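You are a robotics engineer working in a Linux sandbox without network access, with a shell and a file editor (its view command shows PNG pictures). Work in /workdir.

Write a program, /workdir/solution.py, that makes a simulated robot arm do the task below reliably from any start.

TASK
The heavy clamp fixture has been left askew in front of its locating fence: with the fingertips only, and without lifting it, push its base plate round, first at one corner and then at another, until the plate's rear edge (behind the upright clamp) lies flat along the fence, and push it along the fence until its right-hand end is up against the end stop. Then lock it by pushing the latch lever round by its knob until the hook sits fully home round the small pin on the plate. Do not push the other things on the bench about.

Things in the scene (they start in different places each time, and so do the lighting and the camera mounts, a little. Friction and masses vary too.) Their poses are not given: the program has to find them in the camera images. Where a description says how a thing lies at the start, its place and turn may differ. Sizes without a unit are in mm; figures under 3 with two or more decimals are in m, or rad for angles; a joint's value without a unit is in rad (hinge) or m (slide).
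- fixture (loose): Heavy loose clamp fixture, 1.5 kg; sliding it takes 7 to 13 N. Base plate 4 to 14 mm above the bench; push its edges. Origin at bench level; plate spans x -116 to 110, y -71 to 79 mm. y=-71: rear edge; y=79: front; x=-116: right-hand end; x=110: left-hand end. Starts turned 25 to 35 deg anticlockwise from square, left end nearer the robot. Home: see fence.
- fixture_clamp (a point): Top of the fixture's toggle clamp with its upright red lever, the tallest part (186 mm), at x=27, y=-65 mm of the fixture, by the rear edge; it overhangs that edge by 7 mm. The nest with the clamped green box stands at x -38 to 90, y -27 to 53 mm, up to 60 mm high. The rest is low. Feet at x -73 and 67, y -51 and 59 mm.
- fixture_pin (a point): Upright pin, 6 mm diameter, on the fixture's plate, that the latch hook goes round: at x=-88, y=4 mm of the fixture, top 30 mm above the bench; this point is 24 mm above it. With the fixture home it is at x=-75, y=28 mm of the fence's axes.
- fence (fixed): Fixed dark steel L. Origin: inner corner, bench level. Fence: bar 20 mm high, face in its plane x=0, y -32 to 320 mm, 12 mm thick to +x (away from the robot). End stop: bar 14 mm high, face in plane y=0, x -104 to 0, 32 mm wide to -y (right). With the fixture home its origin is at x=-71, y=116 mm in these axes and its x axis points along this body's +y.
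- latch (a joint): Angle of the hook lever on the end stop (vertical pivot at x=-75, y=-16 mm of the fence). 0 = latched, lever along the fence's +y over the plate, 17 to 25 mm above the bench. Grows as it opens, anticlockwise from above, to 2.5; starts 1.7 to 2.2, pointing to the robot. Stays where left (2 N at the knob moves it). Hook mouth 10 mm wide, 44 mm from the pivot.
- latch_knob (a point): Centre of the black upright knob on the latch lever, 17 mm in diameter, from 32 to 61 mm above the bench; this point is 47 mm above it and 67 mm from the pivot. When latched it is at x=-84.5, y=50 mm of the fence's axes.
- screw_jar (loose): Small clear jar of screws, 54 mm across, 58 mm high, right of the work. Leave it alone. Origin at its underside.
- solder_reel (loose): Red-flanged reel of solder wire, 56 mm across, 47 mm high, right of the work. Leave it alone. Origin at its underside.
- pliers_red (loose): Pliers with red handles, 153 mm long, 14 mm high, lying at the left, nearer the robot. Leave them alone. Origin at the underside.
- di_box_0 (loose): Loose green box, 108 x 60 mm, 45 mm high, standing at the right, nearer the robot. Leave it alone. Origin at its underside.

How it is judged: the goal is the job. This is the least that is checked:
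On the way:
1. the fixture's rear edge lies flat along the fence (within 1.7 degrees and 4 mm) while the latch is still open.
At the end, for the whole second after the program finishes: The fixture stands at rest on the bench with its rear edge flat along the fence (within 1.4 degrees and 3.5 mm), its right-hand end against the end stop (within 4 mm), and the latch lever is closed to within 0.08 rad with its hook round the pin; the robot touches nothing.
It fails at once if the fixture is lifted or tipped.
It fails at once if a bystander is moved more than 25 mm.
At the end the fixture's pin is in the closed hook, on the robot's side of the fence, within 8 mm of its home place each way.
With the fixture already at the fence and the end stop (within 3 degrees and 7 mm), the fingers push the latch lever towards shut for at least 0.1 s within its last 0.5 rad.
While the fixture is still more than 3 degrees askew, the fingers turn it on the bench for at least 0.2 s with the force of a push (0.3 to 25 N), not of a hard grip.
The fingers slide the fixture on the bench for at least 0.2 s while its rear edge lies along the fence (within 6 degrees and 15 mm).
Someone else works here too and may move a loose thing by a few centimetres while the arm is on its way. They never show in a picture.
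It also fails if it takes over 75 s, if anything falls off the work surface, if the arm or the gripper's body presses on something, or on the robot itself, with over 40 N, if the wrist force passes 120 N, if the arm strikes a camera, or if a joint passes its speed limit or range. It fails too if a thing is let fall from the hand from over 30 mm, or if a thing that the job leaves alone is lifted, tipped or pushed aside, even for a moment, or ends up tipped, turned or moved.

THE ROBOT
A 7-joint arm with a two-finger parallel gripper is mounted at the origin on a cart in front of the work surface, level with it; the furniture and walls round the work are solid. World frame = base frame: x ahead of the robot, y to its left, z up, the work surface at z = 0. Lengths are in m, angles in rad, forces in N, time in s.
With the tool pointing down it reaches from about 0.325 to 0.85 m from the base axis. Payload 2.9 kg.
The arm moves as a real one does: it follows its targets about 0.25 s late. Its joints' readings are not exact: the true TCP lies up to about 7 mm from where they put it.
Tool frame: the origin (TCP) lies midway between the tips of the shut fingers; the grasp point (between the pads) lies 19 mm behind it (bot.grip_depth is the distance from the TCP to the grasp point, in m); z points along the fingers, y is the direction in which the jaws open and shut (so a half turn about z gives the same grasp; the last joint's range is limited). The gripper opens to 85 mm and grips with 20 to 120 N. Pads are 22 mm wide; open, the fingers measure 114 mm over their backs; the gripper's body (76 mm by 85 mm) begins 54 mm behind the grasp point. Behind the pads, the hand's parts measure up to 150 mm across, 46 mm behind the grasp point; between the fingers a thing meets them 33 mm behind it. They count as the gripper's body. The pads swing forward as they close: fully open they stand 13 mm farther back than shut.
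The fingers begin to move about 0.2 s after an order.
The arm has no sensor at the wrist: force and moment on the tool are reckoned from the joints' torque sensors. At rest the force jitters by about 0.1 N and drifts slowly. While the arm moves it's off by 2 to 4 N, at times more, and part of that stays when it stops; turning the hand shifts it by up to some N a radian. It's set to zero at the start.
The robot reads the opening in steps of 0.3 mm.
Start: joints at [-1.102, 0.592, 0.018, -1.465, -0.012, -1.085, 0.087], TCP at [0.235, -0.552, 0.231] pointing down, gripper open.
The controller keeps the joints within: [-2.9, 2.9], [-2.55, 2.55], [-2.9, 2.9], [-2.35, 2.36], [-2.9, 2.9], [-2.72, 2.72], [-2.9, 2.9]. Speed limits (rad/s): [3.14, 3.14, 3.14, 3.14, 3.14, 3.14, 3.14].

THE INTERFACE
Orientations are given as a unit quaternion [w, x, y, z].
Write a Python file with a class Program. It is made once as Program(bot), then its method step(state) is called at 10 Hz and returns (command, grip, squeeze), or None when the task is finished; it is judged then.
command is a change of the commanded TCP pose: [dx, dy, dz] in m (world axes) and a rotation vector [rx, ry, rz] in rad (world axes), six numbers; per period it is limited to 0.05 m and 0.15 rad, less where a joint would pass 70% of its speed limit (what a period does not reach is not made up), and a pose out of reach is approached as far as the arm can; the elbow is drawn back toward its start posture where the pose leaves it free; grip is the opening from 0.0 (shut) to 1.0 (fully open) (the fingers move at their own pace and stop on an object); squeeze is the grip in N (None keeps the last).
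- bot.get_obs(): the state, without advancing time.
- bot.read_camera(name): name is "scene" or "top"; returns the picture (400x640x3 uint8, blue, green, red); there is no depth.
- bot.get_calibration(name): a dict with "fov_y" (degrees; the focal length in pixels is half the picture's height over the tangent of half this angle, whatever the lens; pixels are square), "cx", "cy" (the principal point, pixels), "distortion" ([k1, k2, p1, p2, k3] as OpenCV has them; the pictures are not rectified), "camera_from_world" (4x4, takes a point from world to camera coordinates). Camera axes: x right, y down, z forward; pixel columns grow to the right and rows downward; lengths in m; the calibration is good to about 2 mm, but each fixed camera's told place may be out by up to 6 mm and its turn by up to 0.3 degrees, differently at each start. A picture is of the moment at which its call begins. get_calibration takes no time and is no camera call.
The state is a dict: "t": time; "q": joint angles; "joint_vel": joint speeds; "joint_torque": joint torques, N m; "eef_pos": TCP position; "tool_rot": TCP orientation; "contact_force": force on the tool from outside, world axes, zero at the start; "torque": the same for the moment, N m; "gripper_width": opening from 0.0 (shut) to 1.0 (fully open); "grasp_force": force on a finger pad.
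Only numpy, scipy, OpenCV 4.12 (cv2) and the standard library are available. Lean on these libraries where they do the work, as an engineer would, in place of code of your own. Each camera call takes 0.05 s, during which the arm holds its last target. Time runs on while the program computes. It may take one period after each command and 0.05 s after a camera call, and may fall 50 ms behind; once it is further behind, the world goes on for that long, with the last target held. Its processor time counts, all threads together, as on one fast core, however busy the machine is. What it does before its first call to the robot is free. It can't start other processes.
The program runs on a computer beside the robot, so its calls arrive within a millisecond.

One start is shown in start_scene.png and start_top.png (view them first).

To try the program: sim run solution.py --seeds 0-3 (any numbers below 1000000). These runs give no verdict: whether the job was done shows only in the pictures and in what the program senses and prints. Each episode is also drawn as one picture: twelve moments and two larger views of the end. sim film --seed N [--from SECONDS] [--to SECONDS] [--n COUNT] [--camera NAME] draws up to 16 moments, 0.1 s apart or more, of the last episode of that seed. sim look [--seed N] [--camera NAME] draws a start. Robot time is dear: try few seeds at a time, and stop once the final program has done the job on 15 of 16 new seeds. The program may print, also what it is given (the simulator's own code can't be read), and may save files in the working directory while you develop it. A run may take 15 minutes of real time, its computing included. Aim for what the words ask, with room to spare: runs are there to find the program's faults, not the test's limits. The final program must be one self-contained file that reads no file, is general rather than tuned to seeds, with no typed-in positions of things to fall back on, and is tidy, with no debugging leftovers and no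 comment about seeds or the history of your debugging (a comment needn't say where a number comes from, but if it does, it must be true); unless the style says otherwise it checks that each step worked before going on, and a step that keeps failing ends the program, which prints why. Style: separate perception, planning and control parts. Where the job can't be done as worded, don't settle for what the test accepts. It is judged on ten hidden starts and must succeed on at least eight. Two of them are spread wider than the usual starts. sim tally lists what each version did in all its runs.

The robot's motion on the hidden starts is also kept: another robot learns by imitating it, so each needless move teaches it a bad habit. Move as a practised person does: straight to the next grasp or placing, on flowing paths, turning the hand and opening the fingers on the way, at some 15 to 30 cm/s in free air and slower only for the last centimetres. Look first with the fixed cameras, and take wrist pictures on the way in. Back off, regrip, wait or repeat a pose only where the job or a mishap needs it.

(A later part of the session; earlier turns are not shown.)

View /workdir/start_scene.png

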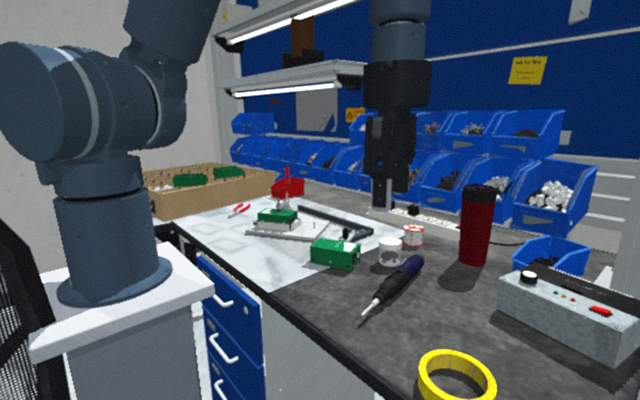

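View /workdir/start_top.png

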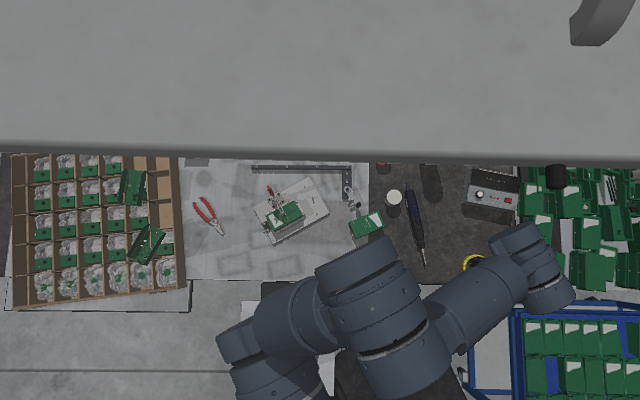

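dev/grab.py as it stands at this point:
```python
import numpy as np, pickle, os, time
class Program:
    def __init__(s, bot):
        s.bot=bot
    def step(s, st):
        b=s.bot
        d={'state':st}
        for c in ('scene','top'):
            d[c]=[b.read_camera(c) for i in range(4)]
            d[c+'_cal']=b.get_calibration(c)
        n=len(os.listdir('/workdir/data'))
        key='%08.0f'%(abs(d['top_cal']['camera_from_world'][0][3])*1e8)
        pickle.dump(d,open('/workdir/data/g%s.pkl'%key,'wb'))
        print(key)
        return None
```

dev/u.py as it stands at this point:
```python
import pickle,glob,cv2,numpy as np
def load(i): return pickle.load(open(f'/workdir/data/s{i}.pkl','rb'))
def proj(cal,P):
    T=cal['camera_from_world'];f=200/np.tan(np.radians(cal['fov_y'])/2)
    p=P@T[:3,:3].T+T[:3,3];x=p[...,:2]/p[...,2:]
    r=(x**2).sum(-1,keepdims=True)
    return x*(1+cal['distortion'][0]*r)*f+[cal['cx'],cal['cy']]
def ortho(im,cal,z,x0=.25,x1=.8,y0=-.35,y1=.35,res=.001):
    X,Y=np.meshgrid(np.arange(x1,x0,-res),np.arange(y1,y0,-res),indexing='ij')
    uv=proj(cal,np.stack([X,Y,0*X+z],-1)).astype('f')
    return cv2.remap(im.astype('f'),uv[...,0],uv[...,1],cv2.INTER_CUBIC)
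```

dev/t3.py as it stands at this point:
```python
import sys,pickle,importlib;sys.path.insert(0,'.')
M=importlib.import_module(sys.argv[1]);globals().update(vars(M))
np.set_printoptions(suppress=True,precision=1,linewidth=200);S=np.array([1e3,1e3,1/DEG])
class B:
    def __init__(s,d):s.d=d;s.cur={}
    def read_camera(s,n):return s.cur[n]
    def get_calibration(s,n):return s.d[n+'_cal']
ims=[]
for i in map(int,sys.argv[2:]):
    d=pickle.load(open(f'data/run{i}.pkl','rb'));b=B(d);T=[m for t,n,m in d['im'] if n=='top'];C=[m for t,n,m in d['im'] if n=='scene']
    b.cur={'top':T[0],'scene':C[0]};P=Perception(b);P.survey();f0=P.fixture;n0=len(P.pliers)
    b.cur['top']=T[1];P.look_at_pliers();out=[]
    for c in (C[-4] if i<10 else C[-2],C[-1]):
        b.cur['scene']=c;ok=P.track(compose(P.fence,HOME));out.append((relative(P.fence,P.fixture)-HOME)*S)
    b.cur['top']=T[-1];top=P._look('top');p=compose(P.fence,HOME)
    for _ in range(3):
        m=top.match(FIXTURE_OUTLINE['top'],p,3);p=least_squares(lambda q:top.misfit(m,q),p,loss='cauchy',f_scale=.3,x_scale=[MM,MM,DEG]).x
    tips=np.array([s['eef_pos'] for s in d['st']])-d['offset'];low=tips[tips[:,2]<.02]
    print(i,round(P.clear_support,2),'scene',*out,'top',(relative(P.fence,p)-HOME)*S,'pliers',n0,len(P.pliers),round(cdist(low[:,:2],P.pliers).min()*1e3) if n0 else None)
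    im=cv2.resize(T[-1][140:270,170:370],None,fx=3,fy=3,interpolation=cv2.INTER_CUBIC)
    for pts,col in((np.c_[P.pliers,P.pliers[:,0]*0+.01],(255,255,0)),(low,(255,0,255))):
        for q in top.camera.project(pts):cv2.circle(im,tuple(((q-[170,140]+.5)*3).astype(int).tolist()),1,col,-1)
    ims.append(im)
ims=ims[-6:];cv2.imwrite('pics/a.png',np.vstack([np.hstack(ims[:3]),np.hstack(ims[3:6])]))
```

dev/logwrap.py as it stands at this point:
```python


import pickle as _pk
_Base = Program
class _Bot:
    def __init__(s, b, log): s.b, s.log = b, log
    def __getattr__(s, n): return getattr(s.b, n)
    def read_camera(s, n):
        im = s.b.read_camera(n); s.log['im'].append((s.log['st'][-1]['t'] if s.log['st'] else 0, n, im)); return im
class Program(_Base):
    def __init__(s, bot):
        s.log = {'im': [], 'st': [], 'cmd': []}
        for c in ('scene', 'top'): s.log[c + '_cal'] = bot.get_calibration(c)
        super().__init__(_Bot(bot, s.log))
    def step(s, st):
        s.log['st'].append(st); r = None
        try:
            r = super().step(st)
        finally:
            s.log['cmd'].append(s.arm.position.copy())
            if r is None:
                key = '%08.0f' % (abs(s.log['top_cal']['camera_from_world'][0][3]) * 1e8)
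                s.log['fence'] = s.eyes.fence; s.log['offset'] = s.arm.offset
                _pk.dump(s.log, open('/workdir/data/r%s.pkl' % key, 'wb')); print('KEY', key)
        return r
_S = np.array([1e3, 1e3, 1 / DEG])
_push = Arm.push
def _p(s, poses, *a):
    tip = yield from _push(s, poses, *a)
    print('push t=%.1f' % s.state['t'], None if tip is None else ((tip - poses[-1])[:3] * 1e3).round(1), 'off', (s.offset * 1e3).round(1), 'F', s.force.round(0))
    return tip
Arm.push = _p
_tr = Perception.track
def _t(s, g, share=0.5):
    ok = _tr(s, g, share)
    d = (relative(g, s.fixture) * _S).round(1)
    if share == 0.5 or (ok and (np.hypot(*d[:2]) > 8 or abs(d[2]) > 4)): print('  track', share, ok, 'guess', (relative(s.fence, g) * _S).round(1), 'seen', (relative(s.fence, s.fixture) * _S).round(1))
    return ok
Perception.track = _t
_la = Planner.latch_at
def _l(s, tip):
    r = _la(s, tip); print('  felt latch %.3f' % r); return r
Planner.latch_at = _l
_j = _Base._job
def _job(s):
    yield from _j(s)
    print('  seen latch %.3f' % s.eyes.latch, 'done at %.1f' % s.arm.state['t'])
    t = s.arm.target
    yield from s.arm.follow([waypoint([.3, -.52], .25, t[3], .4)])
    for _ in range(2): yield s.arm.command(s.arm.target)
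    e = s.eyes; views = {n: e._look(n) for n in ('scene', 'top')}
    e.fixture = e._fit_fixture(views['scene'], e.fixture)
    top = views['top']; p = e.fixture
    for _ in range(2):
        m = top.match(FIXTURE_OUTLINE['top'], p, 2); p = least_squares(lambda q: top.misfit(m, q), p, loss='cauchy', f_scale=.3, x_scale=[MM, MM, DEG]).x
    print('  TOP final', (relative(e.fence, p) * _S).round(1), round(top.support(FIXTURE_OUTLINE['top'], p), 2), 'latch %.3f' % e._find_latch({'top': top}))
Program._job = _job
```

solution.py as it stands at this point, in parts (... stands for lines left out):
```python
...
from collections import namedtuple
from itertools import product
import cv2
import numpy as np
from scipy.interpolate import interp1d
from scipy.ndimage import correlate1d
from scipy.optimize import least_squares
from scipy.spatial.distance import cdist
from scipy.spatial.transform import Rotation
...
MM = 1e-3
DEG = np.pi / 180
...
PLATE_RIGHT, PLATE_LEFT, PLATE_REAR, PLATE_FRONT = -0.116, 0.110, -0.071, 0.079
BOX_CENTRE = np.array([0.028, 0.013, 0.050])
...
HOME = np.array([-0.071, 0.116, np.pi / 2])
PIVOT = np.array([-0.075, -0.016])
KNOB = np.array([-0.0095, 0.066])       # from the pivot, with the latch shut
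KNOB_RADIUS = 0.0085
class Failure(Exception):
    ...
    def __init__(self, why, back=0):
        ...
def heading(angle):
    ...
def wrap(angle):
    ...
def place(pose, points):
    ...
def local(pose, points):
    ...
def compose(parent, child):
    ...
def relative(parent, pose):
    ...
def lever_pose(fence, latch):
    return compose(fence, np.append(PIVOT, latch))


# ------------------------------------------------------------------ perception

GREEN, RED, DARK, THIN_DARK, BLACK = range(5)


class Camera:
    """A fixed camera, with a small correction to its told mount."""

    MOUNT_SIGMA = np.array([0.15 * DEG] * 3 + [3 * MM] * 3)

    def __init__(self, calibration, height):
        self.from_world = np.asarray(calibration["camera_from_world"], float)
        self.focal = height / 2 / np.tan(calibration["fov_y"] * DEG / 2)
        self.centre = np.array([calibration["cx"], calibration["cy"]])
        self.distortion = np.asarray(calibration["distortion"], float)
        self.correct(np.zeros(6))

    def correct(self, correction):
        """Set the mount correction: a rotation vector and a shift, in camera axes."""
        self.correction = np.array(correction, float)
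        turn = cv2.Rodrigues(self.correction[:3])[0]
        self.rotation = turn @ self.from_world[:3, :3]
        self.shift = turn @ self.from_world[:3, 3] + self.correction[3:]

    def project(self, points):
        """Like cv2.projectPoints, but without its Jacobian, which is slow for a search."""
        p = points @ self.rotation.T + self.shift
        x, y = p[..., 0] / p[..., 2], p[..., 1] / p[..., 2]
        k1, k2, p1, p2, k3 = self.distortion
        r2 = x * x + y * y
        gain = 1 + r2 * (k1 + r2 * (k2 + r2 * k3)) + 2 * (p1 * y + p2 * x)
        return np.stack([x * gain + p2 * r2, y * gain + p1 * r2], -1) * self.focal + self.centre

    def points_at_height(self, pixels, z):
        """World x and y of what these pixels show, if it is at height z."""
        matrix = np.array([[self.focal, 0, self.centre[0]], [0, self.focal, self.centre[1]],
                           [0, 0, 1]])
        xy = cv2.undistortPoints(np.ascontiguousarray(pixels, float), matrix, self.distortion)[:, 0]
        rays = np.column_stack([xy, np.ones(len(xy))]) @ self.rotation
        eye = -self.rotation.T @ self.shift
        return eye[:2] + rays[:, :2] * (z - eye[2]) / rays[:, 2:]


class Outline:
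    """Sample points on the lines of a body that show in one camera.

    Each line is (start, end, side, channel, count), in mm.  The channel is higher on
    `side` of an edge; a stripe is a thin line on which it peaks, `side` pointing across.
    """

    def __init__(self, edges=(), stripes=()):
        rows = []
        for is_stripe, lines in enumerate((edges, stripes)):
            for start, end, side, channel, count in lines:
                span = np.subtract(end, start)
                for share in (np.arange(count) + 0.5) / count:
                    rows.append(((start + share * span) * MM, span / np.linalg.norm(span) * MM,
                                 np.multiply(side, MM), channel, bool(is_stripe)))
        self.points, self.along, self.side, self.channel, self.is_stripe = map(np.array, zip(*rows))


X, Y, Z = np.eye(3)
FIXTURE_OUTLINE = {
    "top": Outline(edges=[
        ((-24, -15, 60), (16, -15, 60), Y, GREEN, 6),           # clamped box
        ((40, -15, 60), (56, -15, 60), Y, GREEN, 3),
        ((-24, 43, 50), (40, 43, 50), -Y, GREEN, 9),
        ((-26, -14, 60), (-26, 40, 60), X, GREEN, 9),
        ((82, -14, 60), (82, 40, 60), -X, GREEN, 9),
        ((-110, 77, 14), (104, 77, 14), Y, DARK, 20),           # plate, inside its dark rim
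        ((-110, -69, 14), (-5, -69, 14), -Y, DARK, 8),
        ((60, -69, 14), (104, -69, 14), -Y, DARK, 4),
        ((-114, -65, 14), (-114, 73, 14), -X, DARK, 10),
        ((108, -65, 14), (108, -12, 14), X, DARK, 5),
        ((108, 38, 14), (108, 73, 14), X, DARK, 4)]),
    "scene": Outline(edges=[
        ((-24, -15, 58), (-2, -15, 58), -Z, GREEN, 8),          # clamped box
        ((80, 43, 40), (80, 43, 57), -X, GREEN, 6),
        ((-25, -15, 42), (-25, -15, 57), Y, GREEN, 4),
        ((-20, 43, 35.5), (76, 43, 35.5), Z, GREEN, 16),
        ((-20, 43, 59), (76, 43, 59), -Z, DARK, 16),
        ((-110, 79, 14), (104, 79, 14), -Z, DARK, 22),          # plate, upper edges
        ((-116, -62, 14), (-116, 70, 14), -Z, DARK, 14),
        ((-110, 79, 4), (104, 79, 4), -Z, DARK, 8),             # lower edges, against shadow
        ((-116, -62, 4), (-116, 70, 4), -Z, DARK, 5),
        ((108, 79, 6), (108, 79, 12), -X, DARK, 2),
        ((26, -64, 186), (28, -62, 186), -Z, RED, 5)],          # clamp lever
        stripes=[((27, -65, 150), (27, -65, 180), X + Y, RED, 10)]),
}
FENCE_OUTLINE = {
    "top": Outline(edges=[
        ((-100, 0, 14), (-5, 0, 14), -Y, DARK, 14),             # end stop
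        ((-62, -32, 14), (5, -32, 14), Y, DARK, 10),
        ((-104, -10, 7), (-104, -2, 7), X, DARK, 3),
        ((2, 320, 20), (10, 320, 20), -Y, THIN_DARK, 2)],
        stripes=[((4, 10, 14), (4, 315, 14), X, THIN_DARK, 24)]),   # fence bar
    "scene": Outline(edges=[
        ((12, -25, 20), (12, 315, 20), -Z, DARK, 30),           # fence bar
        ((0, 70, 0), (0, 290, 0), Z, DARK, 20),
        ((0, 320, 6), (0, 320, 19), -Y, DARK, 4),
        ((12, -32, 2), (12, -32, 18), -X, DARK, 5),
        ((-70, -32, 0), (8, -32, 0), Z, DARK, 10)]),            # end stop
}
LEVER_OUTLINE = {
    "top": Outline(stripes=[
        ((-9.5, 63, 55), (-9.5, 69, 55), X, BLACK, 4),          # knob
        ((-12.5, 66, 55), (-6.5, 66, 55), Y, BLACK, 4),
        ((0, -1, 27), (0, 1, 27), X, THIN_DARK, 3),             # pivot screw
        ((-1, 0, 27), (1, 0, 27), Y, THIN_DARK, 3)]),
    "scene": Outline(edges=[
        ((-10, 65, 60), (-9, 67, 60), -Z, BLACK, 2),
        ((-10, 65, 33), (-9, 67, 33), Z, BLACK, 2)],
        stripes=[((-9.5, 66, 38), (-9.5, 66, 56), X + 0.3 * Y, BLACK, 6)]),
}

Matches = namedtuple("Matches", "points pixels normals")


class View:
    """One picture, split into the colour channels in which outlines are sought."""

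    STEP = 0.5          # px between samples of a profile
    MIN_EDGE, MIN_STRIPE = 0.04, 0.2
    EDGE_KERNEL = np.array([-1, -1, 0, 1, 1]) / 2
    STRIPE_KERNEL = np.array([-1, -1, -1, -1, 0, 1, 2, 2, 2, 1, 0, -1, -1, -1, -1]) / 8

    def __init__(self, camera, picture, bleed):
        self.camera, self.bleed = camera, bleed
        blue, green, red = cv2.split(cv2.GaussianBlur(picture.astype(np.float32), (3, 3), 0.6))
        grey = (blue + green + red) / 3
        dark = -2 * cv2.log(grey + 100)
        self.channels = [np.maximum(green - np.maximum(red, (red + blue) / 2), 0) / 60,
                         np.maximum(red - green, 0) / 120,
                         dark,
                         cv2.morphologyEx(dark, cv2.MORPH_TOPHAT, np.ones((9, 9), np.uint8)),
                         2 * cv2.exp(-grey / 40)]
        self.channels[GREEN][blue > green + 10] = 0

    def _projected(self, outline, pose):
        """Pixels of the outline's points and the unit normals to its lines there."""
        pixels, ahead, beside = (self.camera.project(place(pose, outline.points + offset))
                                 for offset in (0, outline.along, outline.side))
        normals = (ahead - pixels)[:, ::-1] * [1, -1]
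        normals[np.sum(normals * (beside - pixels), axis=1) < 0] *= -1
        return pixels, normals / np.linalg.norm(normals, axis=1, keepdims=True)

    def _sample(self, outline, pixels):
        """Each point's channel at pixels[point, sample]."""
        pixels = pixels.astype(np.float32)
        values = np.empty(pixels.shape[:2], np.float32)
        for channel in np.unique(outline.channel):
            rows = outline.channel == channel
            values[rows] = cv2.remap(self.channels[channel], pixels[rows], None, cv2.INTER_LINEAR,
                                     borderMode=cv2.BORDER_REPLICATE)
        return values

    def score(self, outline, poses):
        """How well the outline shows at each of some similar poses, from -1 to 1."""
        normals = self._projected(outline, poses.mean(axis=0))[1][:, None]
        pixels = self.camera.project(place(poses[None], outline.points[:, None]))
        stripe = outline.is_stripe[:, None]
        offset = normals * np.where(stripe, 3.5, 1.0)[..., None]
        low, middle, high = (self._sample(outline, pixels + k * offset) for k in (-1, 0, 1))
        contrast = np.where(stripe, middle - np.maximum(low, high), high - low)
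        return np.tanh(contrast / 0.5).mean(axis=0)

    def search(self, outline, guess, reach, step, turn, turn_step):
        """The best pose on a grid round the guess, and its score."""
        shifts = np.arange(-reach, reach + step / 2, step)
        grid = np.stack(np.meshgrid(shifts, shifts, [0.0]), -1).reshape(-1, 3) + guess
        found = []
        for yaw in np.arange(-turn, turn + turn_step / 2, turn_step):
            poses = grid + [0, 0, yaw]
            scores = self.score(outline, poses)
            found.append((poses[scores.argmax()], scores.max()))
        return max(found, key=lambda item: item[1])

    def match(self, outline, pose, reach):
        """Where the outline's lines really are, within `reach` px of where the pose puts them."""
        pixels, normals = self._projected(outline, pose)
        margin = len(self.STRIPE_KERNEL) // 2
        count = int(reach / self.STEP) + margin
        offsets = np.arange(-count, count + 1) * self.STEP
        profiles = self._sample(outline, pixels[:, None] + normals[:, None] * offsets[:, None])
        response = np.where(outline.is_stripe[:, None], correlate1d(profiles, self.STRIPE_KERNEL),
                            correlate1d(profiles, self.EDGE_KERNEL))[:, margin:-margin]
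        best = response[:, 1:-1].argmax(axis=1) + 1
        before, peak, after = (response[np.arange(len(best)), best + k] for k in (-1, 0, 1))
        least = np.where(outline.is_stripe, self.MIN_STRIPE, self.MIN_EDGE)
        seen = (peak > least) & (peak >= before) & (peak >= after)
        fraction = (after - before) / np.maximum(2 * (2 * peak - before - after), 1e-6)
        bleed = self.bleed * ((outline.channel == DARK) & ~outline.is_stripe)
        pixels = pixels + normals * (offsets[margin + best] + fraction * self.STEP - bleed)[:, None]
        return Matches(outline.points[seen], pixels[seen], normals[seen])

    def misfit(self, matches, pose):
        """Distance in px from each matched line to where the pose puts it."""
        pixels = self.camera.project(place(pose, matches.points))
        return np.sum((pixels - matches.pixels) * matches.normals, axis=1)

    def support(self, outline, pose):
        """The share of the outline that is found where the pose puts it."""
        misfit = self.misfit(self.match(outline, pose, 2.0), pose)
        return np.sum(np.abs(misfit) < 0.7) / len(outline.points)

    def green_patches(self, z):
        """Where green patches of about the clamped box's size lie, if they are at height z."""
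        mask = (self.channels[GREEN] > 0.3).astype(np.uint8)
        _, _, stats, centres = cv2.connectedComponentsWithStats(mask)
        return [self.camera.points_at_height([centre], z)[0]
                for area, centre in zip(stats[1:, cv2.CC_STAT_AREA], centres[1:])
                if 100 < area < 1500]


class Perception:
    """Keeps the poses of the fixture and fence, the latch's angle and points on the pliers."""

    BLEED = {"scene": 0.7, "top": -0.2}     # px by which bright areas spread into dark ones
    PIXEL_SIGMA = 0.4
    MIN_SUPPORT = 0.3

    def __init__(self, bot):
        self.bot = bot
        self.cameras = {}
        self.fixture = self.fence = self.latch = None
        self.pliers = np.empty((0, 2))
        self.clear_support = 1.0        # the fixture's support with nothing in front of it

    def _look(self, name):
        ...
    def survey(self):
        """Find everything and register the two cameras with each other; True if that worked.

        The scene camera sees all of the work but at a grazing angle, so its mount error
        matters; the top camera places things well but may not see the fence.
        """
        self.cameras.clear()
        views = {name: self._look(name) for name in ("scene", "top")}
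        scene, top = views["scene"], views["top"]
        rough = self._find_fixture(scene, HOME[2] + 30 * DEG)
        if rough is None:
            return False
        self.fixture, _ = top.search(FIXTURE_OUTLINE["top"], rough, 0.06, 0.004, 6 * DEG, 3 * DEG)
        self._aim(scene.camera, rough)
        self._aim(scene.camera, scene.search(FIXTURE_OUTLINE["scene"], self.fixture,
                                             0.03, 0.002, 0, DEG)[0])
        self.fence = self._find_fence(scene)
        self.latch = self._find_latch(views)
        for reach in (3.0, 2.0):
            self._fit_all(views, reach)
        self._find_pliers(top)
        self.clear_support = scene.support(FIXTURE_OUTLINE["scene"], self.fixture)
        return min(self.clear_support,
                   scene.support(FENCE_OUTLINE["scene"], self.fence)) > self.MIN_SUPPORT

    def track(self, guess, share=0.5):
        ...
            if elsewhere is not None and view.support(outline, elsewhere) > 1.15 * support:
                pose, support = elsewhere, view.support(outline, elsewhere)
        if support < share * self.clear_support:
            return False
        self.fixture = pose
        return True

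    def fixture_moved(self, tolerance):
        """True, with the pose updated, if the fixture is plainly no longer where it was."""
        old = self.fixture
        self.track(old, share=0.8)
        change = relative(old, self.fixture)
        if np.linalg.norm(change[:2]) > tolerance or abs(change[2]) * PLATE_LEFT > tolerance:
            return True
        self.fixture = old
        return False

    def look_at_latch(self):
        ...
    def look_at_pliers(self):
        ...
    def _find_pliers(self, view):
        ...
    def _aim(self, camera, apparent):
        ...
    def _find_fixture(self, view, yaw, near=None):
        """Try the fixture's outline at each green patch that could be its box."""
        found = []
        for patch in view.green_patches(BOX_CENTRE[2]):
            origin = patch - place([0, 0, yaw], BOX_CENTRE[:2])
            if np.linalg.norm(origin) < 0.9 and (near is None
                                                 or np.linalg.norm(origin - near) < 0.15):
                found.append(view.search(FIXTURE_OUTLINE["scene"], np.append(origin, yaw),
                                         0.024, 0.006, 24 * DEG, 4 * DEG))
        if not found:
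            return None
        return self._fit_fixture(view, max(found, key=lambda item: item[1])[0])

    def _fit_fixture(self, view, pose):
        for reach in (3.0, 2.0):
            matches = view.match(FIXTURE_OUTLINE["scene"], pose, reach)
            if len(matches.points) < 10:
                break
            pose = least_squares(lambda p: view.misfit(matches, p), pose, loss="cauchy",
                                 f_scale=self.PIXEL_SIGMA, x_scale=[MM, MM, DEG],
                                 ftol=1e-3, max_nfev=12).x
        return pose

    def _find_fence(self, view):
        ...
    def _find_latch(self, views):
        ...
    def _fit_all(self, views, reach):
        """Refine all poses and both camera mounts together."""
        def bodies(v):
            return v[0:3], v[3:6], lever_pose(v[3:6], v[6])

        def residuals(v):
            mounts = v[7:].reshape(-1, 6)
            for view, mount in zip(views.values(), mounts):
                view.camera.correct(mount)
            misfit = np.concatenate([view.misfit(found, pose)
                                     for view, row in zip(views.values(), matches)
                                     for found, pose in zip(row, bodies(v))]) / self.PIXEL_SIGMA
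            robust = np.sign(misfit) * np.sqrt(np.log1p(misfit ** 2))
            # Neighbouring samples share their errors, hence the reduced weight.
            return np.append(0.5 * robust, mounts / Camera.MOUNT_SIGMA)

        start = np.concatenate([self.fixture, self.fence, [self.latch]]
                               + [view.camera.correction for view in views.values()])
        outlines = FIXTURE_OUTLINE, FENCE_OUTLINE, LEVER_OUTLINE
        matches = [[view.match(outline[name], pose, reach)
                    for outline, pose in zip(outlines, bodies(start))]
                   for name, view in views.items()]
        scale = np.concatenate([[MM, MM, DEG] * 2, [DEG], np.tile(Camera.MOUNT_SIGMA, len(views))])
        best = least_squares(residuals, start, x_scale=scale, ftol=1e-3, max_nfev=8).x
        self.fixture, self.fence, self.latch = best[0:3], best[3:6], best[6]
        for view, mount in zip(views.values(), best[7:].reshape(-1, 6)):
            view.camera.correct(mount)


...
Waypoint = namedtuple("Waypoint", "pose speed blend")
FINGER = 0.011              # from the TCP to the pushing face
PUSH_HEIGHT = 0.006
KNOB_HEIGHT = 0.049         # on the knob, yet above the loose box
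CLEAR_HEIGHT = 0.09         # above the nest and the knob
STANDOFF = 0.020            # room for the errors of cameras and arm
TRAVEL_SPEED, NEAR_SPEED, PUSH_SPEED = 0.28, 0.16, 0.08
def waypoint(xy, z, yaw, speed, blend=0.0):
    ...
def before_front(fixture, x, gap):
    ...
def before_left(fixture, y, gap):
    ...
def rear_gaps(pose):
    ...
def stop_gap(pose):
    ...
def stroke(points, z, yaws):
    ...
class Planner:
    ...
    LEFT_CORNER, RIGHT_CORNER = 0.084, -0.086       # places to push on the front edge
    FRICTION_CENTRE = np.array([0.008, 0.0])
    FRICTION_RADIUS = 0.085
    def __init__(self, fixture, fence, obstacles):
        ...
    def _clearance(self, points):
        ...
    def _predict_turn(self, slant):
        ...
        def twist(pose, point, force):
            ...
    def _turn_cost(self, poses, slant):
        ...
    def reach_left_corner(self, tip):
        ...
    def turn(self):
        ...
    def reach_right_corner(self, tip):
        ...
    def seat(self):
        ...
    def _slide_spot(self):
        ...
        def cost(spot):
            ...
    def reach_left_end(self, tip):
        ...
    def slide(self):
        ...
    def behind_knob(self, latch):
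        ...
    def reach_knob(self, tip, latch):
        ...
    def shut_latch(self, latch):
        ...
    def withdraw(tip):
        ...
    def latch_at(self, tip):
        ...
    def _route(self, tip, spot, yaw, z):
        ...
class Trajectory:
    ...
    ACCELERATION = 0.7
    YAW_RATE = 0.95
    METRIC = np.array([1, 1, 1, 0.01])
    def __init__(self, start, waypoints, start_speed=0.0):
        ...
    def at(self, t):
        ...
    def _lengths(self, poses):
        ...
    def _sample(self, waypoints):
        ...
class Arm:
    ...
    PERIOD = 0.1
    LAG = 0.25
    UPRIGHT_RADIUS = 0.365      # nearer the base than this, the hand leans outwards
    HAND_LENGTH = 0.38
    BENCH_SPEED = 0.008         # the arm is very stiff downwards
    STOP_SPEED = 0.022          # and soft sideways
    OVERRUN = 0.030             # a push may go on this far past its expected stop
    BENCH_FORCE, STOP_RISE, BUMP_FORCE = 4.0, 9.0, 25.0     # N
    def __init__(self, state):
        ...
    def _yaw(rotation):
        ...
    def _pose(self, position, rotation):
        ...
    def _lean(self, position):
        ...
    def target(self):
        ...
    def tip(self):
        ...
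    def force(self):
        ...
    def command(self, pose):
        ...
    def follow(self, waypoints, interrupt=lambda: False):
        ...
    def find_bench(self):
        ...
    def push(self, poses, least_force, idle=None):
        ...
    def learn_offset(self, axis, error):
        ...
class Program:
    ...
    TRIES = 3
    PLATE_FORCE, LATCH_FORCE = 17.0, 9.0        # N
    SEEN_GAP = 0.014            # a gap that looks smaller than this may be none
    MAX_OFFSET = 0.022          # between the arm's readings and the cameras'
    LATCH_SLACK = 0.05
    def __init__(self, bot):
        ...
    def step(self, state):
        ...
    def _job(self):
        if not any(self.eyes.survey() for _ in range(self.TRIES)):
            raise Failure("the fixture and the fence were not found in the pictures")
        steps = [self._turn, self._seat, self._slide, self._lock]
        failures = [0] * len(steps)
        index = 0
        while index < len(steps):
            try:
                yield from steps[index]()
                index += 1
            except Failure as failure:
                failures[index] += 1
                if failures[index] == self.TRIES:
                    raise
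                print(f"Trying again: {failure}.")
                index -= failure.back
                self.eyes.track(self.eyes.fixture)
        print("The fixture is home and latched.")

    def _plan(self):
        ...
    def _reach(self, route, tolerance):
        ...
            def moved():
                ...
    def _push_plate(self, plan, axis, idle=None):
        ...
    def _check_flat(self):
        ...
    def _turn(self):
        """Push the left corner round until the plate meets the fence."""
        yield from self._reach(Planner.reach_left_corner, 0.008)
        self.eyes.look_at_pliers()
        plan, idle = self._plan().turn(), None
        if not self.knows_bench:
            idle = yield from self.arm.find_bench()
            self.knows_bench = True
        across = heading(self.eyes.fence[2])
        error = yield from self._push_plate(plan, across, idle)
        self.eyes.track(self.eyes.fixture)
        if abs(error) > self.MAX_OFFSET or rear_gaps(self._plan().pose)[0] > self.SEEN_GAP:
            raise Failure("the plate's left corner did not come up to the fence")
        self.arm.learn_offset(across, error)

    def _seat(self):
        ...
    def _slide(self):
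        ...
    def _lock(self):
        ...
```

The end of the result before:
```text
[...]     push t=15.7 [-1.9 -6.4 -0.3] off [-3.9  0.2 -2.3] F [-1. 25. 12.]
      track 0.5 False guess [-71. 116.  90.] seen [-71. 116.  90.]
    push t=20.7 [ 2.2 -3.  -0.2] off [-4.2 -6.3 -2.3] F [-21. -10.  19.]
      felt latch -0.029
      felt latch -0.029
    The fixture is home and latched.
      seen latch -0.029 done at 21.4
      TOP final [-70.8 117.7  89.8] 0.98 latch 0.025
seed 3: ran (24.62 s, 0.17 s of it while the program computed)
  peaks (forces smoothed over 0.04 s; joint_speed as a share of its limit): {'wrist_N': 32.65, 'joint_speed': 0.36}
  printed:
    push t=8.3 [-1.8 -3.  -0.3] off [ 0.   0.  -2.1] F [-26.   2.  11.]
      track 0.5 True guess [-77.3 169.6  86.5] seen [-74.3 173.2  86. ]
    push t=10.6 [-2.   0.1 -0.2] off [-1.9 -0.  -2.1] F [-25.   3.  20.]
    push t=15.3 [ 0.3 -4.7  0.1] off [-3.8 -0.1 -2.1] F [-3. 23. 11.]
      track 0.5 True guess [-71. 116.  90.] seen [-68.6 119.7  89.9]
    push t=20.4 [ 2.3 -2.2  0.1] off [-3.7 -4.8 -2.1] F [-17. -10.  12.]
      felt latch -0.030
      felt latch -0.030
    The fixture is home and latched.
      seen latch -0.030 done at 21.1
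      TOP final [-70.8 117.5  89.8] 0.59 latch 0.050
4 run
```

```bash
cd /workdir; cat > dev/t4.py <<'E'
exec(open('dev/t3.py').read().split('ims=[]')[0])
d=pickle.load(open('data/run20.pkl','rb'));b=B(d);T=[m for t,n,m in d['im'] if n=='top'];C=[(t,m) for t,n,m in d['im'] if n=='scene']
b.cur={'top':T[0],'scene':C[0][1]};P=Perception(b);P.survey();print(P.clear_support,relative(P.fence,P.fixture)*S);f0=relative(P.fence,P.fixture)*S
ims=[];O=FIXTURE_OUTLINE['scene']
for tt,g in((0,f0),(2.4,f0),(8.8,[-73.6,165.5,85.5]),(9.5,[-73.6,165.5,85.5]),(11.3,[-71,166.4,90]),(12,[-71,166.4,90]),(12.5,[-71,166.4,90]),(13.4,[-71,166.4,90]),(20.6,[-71,138,90])):
    t,c=min(C,key=lambda x:abs(x[0]-tt));b.cur['scene']=c;g=compose(P.fence,g/S);ok=P.track(g);v=P._look('scene')
    print(round(t,1),ok,relative(P.fence,P.fixture)*S,'%.2f %.2f'%(v.support(O,P.fixture),v.support(O,g)))
    x0,y0=(v.camera.project(place(g,BOX_CENTRE))-[45,48]).astype(int);im=cv2.resize(c[y0:y0+80,x0:x0+100],None,fx=6,fy=6,interpolation=cv2.INTER_CUBIC)
    for q in v.camera.project(place(P.fixture,O.points)):cv2.circle(im,tuple(((q-[x0,y0]+.5)*6).astype(int).tolist()),2,(255,0,255),-1)
    ims.append(im)
cv2.imwrite('pics/a.png',np.vstack([np.hstack(ims[k:k+3]) for k in(0,3,6)]))
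E
python3 dev/t4.py alt; python3 dev/t4.py solution
```

View /workdir/pics/a.png

```text
0.4224137931034483 [-144.3  154.   123.7]
0.0 True [-143.5  157.1  122. ] 0.46 0.42
2.5 True [-139.   162.3  124.1] 0.37 0.35
8.9 True [-74.  164.7  85.4] 0.65 0.61
9.5 True [-71.9 167.3  84.3] 0.37 0.38
11.4 True [-73.4 160.   88.4] 0.35 0.24
12.0 True [-71.1 163.   88.1] 0.47 0.38
12.6 True [-69.8 165.6  87.5] 0.69 0.50
13.3 True [-70.5 165.1  87.9] 0.71 0.55
20.6 True [-69.5 135.4  87. ] 0.44 0.27
0.43103448275862066 [-144.3  154.   123.8]
0.0 True [-143.7  156.9  122. ] 0.47 0.43
2.5 True [-139.3  162.1  124. ] 0.38 0.35
8.9 True [-74.  164.9  85.4] 0.65 0.62
9.5 True [-78.8 153.   89.4] 0.52 0.37
11.4 True [-76.7 155.1  89.5] 0.42 0.24
12.0 True [-73.9 154.9  90.9] 0.57 0.39
12.6 True [-69.8 165.5  87.5] 0.69 0.50
13.3 True [-70.5 164.9  88. ] 0.71 0.56
20.6 True [-69.8 134.9  87.1] 0.44 0.26
```

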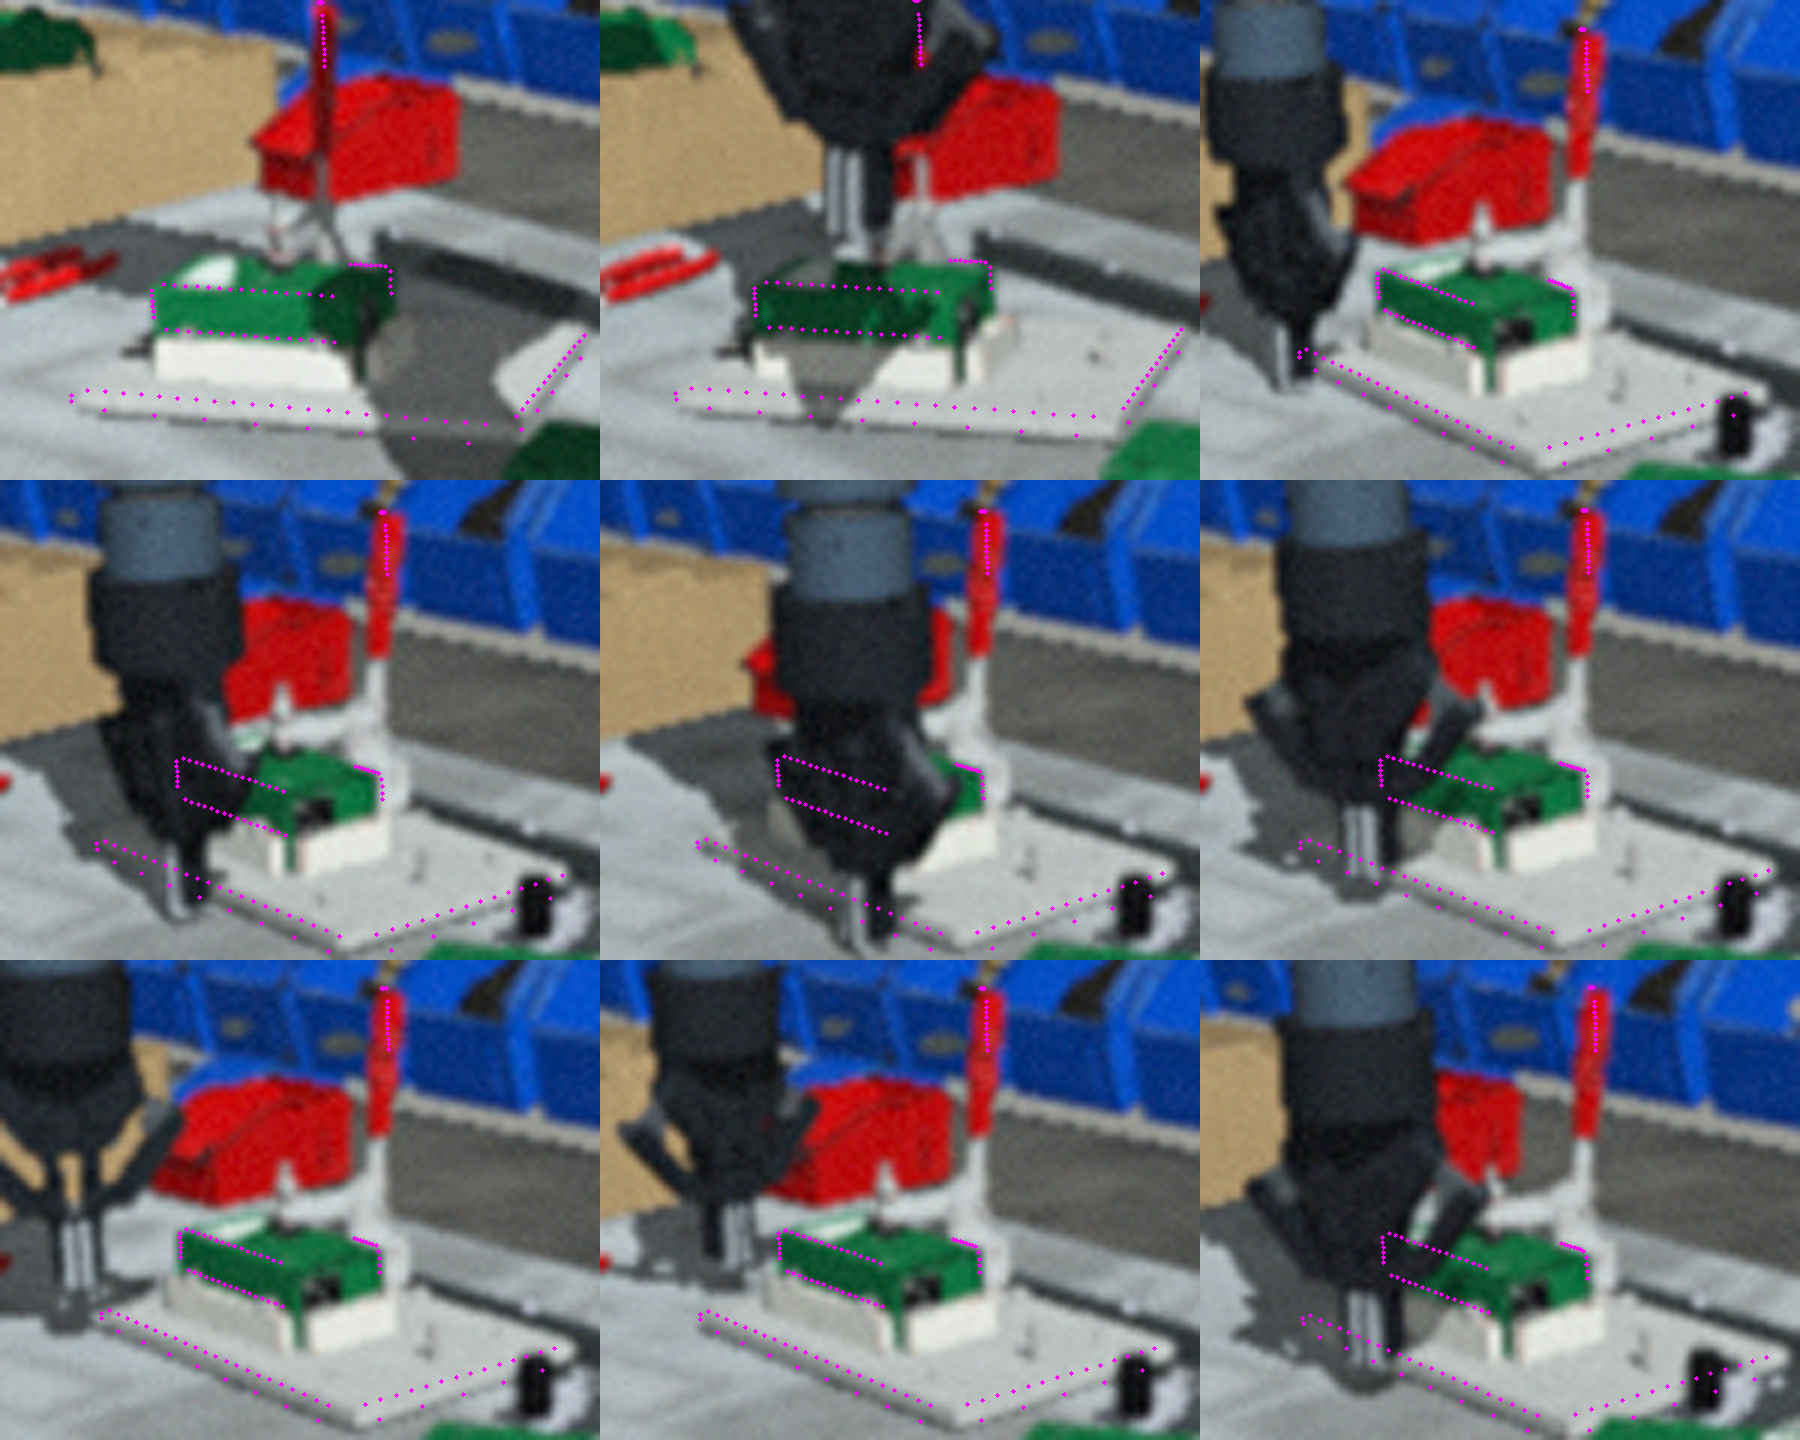

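```bash
cd /workdir; python3 - <<'E'
s=open('solution.py').read()
def cut(a,b,new):
    global s
    i=s.index(a);j=s.index(b,i) if b else len(s);s=s[:i]+new+s[j:]
def rep(a,b):
    global s
    assert a in s,a
    s=s.replace(a,b)
cut('    "scene": Outline(edges=[\n        ((-24, -15, 58)','}\nFENCE_OUT','''    "scene": Outline(edges=COLOURED_EDGES + [
        ((-20, 43, 59), (76, 43, 59), -Z, DARK, 16),            # clamped box, upper front edge
        ((-110, 79, 14), (104, 79, 14), -Z, DARK, 22),          # plate, upper edges
        ((-116, -62, 14), (-116, 70, 14), -Z, DARK, 14),
        ((-110, 79, 5), (104, 79, 5), -Z, DARK, 8),             # lower edges, against shadow
        ((-116, -62, 5), (-116, 70, 5), -Z, DARK, 5),
        ((108, 79, 6), (108, 79, 12), -X, DARK, 2)], stripes=COLOURED_STRIPES),
''')
rep("FIXTURE_OUTLINE = {",'''COLOURED_EDGES = [
    ((-24, -15, 58), (-2, -15, 58), -Z, GREEN, 8),              # clamped box
    ((80, 43, 40), (80, 43, 57), -X, GREEN, 6),
    ((-25, -15, 42), (-25, -15, 57), Y, GREEN, 4),
    ((-20, 43, 35.5), (76, 43, 35.5), Z, GREEN, 16),
    ((26, -64, 186), (28, -62, 186), -Z, RED, 5)]               # clamp lever
COLOURED_STRIPES = [((27, -65, 150), (27, -65, 180), X + Y, RED, 10)]
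# The part of the fixture that the scene camera cannot mistake for a shadow.
FIXTURE_COLOURS = Outline(COLOURED_EDGES, COLOURED_STRIPES)
FIXTURE_OUTLINE = {''')
rep('''scene.camera, scene.search(FIXTURE_OUTLINE["scene"], self.fixture,
                                             0.03, 0.002, 0, DEG)[0])''','scene.camera, scene.search(FIXTURE_COLOURS, self.fixture, 0.03, 0.002, 0, DEG)[0])')
rep('''        for reach in (3.0, 2.0):
            matches = view.match(FIXTURE_OUTLINE["scene"], pose, reach)''','''        whole = FIXTURE_OUTLINE["scene"]
        for outline, reach in ((FIXTURE_COLOURS, 3.0), (whole, 1.5), (whole, 1.5)):
            matches = view.match(outline, pose, reach)''')
rep('''        for reach in (3.0, 2.0):
            self._fit_all(views, reach)''','''        for reach in (3.0, 2.0, 2.0):
            self._fit_all(views, reach)''')
rep('''[[view.match(outline[name], pose, reach)
                    for outline, pose in zip(outlines, bodies(start))]''','''[[view.match(outline[name], pose, within)
                    for outline, pose, within in zip(outlines, bodies(start), (1.5, reach, reach))]''')
rep('view.search(FIXTURE_OUTLINE["scene"], np.append(origin','view.search(FIXTURE_COLOURS, np.append(origin')
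rep("np.abs(misfit) < 0.7)","np.abs(misfit) < 1.0)")
cut("        self.clear_support = 1.0","\n    def _look","")
rep("    MIN_SUPPORT = 0.3\n","    FIXTURE_SUPPORT, FENCE_SUPPORT = 0.75, 0.4       # shares of an outline that must show\n")
cut("        self.clear_support = scene","    def fixture_moved",'''        return (scene.support(FENCE_OUTLINE["scene"], self.fence) > self.FENCE_SUPPORT
                and max(scene.support(FIXTURE_COLOURS, self.fixture),
                        top.support(FIXTURE_OUTLINE["top"], self.fixture)) > 0.5)

    def track(self):
        """Update the fixture's pose from a new scene picture, unless the hand hides it."""
        view = self._look("scene")

        def support(pose):
            return 0 if pose is None else view.support(FIXTURE_COLOURS, pose)

        best = self._fit_fixture(view, self.fixture)
        if support(best) < 0.85:
            best = max(best, self._find_fixture(view, self.fixture[2], self.fixture[:2]), key=support)
        if support(best) > self.FIXTURE_SUPPORT:
            self.fixture = best

''')
rep("self.track(old, share=0.8)","self.track()")
s=s.replace("self.eyes.track(self.eyes.fixture)","self.eyes.track()")
open('solution.py','w').write(s)
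s=open('dev/logwrap.py').read()
cut("def _t(","Perception.track = _t",'''def _t(s):
    g = s.fixture; _tr(s); d = (relative(g, s.fixture) * _S).round(1)
    if np.hypot(*d[:2]) > 8 or abs(d[2]) > 4: print('  track guess', (relative(s.fence, g) * _S).round(1), 'seen', (relative(s.fence, s.fixture) * _S).round(1))
''')
open('dev/logwrap.py','w').write(s)
E
sed -i 's/range(4)/range(1)/' dev/grab.py; sim run dev/grab.py --seeds 30-49 > log.txt; python3 - <<'E'
import re,os
for s,k in re.findall(r'seed (\d+):.*?printed:\s+(\d+)',open('log.txt').read(),re.S): os.rename(f'data/g{k}.pkl',f'data/s{s}.pkl')
E
cat > dev/t5.py <<'E'
exec(open('dev/t3.py').read().split('ims=[]')[0])
from u import load
rng=np.random.default_rng(0);ims=[]
for i in list(range(14))+list(range(30,50)):
    d=load(i);b=B(d);b.cur={n:d[n][0] for n in('top','scene')};P=Perception(b);ok=P.survey();f=P.fixture;v=P._look('scene');t=P._look('top');E=[]
    for k in range(6):
        g=P.fixture=f+rng.uniform(-1,1,3)*[.04,.04,.2];P.track();E.append((P.fixture-f)*S)
    lv=lever_pose(P.fence,P.latch)
    print(i,ok,P.fence*S,relative(P.fence,f)*S,'%.2f'%P.latch,[int(100*x) for x in(v.support(FIXTURE_COLOURS,f),v.support(FENCE_OUTLINE['scene'],P.fence),v.support(LEVER_OUTLINE['scene'],lv),t.support(FIXTURE_OUTLINE['top'],f),t.support(FENCE_OUTLINE['top'],P.fence),t.support(LEVER_OUTLINE['top'],lv))],len(P.pliers),np.abs(E).max(0))
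for i in(0,1,2,3,7,8,9,10,11,12,13,20):
    d=pickle.load(open(f'data/run{i}.pkl','rb'));b=B(d);T=[m for t,n,m in d['im'] if n=='top'];C=[(t,m) for t,n,m in d['im'] if n=='scene']
    b.cur={'top':T[0],'scene':C[0][1]};P=Perception(b);P.survey();f=relative(P.fence,P.fixture)
    groups=[[]];last=None
    for t,c in C[1:]:
        if last and t-last>.8:groups.append([])
        groups[-1].append(c);last=t
    out=[]
    for G,g in zip(groups,(f,[-.077,f[1]+.008,85*DEG],[-.071,f[1]+.012,90*DEG],HOME)):
        R=[]
        for c in G:
            b.cur['scene']=c;g0=P.fixture=compose(P.fence,np.array(g));P.track()
            if P.fixture is not g0:R.append(relative(P.fence,P.fixture)*S)
        out+=['%d/%d'%(len(R),len(G))]+([np.abs(R-np.median(R,0)).max(0)] if len(R)>1 else [R[0]-HOME*S] if R else [])
    print(i,*out)
E
python3 dev/t5.py solution
```

```text
0 True [ 670.4 -109.    -2.5] [-136.8  198.9  121.5] 1.96 [100, 97, 100, 91, 26, 100] 179 [0.8 2.7 0.7]
1 True [ 672.7 -165.7    3.7] [-142.1  177.1  118.3] 1.96 [95, 100, 100, 88, 1, 35] 185 [0.4 0.5 0.3]
2 True [ 590.9 -143.    -2.2] [-140.1  188.8  115.9] 1.85 [95, 85, 100, 98, 98, 92] 173 [0.1 0.7 0.4]
3 True [653.4 -72.8   1.1] [-144.3  174.1  116.7] 2.08 [93, 98, 80, 91, 18, 71] 168 [0.4 1.2 0.3]
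4 True [ 634.8 -112.1   -2.1] [-139.2  171.4  116.7] 2.16 [95, 100, 100, 87, 26, 71] 189 [0.1 1.5 0. ]
5 True [ 670.7 -145.5   -0.4] [-141.5  170.8  115.3] 1.77 [93, 88, 100, 94, 96, 71] 178 [0.3 1.1 0.3]
6 True [ 637.9 -143.2   -0.4] [-137.5  182.9  118.6] 2.05 [97, 100, 100, 89, 52, 85] 166 [0.2 2.  0.5]
7 True [ 565.3 -141.8   -1.5] [-143.3  194.6  122.9] 2.12 [93, 100, 100, 100, 83, 71] 188 [0.1 1.1 0.4]
8 True [ 609.5 -149.9    2.1] [-138.8  170.6  118.9] 1.77 [97, 100, 100, 97, 100, 71] 193 [0.6 0.9 0.5]
9 True [ 588.5 -158.2    2. ] [-137.8  197.   123.4] 1.76 [89, 97, 100, 100, 100, 71] 176 [0.6 1.2 0.4]
10 True [631.4 -46.7  -1.7] [-141.2  157.1  122.7] 1.91 [100, 98, 100, 97, 49, 100] 172 [0.7 3.8 0.8]
11 True [ 653.3 -166.8   -2.2] [-140.2  201.2  116.2] 2.16 [97, 94, 60, 100, 67, 35] 176 [4.  5.7 0.1]
12 True [587.9 -36.7  -1.9] [-142.4  162.6  116.7] 2.18 [93, 98, 90, 100, 100, 78] 175 [0.2 0.8 0.1]
13 True [ 648.1 -171.7   -1.2] [-145.4  198.9  115.5] 2.17 [95, 100, 100, 95, 26, 71] 166 [0.4 1.5 0. ]
30 True [ 627.1 -194.3    1.1] [-137.5  193.3  116.6] 1.89 [97, 100, 100, 95, 77, 100] 169 [1.9 2.2 2.8]
31 True [621.4 -61.5   0.3] [-136.7  154.3  117. ] 2.22 [100, 98, 100, 100, 77, 71] 183 [0.6 1.1 1.4]
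32 True [639.5 -72.1  -1.1] [-140.2  199.8  121.5] 2.17 [95, 98, 100, 72, 41, 71] 175 [0.  0.9 0.3]
33 True [629.8 -97.9  -1.2] [-141.1  169.9  120. ] 1.79 [95, 100, 100, 89, 15, 100] 173 [0.5 2.9 1.1]
34 True [ 682.8 -161.4    1.8] [-139.9  193.6  122.9] 1.95 [93, 98, 100, 82, 0, 42] 176 [0.1 2.  0.9]
35 True [ 640.9 -208.8    2.9] [-145.7  152.2  123.5] 2.12 [95, 98, 80, 98, 39, 42] 168 [0.2 1.3 0.4]
36 True [ 570.4 -125.7   -0.2] [-137.8  176.2  123.1] 1.83 [91, 100, 100, 100, 100, 100] 178 [0.5 2.8 1.2]
37 True [ 596.1 -122.6    1.9] [-142.5  174.5  116.3] 1.78 [95, 95, 100, 100, 75, 100] 170 [0.2 2.  0.6]
38 True [630.8 -66.4   1.3] [-137.8  155.2  119.8] 1.92 [91, 98, 100, 98, 100, 100] 169 [0.2 1.3 0.2]
39 True [657.6 -80.9  -0.7] [-140.   192.4  117.4] 2.16 [93, 100, 100, 97, 39, 100] 179 [1.4 3.2 0.3]
40 True [660.6 -88.6  -2.2] [-137.2  198.4  118.3] 2.01 [95, 100, 90, 100, 98, 71] 173 [0.4 2.1 0.2]
41 True [ 645.9 -122.6    2.6] [-137.7  169.3  120.5] 1.89 [93, 98, 100, 98, 100, 71] 183 [0.3 2.1 0.8]
42 True [ 644.1 -148.1    1.8] [-141.2  200.5  122.1] 1.79 [97, 100, 100, 100, 100, 78] 166 [0.9 2.3 1.1]
43 True [ 696.9 -107.4    3.4] [-141.3  166.9  117. ] 1.87 [100, 97, 100, 80, 0, 28] 191 [0.5 0.7 0.7]
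44 True [ 637.2 -182.9    3.4] [-145.1  194.3  118.6] 2.05 [97, 100, 100, 97, 13, 71] 179 [0.5 1.8 0.4]
45 True [ 609.3 -187.1    2.5] [-140.2  190.7  120.7] 1.90 [100, 68, 100, 91, 81, 100] 169 [2.2 5.1 0.5]
46 True [644.6 -73.    1.2] [-135.9  155.1  122.2] 1.97 [91, 100, 100, 98, 100, 71] 188 [0.5 3.8 0.9]
47 True [ 621.8 -192.5   -2.2] [-138.   167.2  123. ] 2.00 [97, 94, 100, 100, 100, 71] 176 [0.2 0.2 0.1]
48 True [ 583.5 -141.9    1.7] [-136.5  193.8  119.9] 2.13 [91, 100, 100, 100, 100, 71] 183 [0.5 2.7 0.5]
49 True [569.  -79.7   1.2] [-140.4  152.2  124.2] 1.96 [97, 100, 100, 95, 98, 85] 169 [0.3 2.6 0.4]
0 8/11 [0.2 0.2 0.5] 7/8 [0.4 0.2 0.3] 10/16 [0.8 0.2 0.3] 1/1 [ 3.5  2.8 -0.2]
1 7/11 [0.1 0.4 0.3] 6/8 [0.2 0.3 0.2] 10/16 [0.2 0.2 0.1] 1/1 [ 4.1  4.8 -0.5]
2 8/11 [0.1 0.3 0.3] 7/8 [0.4 1.  0.9] 10/16 [0.4 0.6 0.6] 1/1 [0.8 3.  0.4]
3 8/11 [0.4 0.3 0.2] 6/8 [0.2 0.3 0.2] 10/16 [0.3 0.3 0.2] 1/1 [ 2.6  3.9 -0.1]
7 7/11 [1.7 2.  0.1] 7/8 [0.6 0.2 0.6] 11/17 [0.5 0.5 0.4] 1/1 [1.5 1.5 0. ]
8 7/11 [1.7 1.8 0.3] 6/9 [0.3 0.1 0.2] 0/4 9/16 [0.5 0.6 0.4]
9 6/11 [0.4 0.3 0.4] 6/8 [0.3 0.2 0.3] 10/16 [0.4 0.2 0.3] 1/1 [ 3.3  2.  -0.4]
10 7/12 [0.5 0.6 0.2] 7/8 [1.2 1.5 0.9] 10/16 [0.8 1.3 0.2] 1/1 [ 2.5  3.1 -0.1]
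11 9/11 [0.8 0.5 0.7] 6/8 [0.3 0.9 0.4] 10/16 [0.5 0.7 0.2] 1/1 [ 6.1  8.1 -1.2]
12 8/11 [1.1 1.  0.4] 7/8 [0.6 0.4 0.3] 11/16 [0.5 0.5 0.5] 1/1 [ 2.9  2.3 -0.3]
13 8/11 [0.4 0.4 0.1] 7/8 [0.4 0.4 0.3] 10/16 [0.8 0.4 0.5] 1/1 [1.1 2.9 0.7]
20 10/15 [1.8 2.2 4.5] 6/8 [0.5 0.6 0.2] 10/16 [1.3 3.1 0.7] 21/21 [4.2 9.2 2.3]
```

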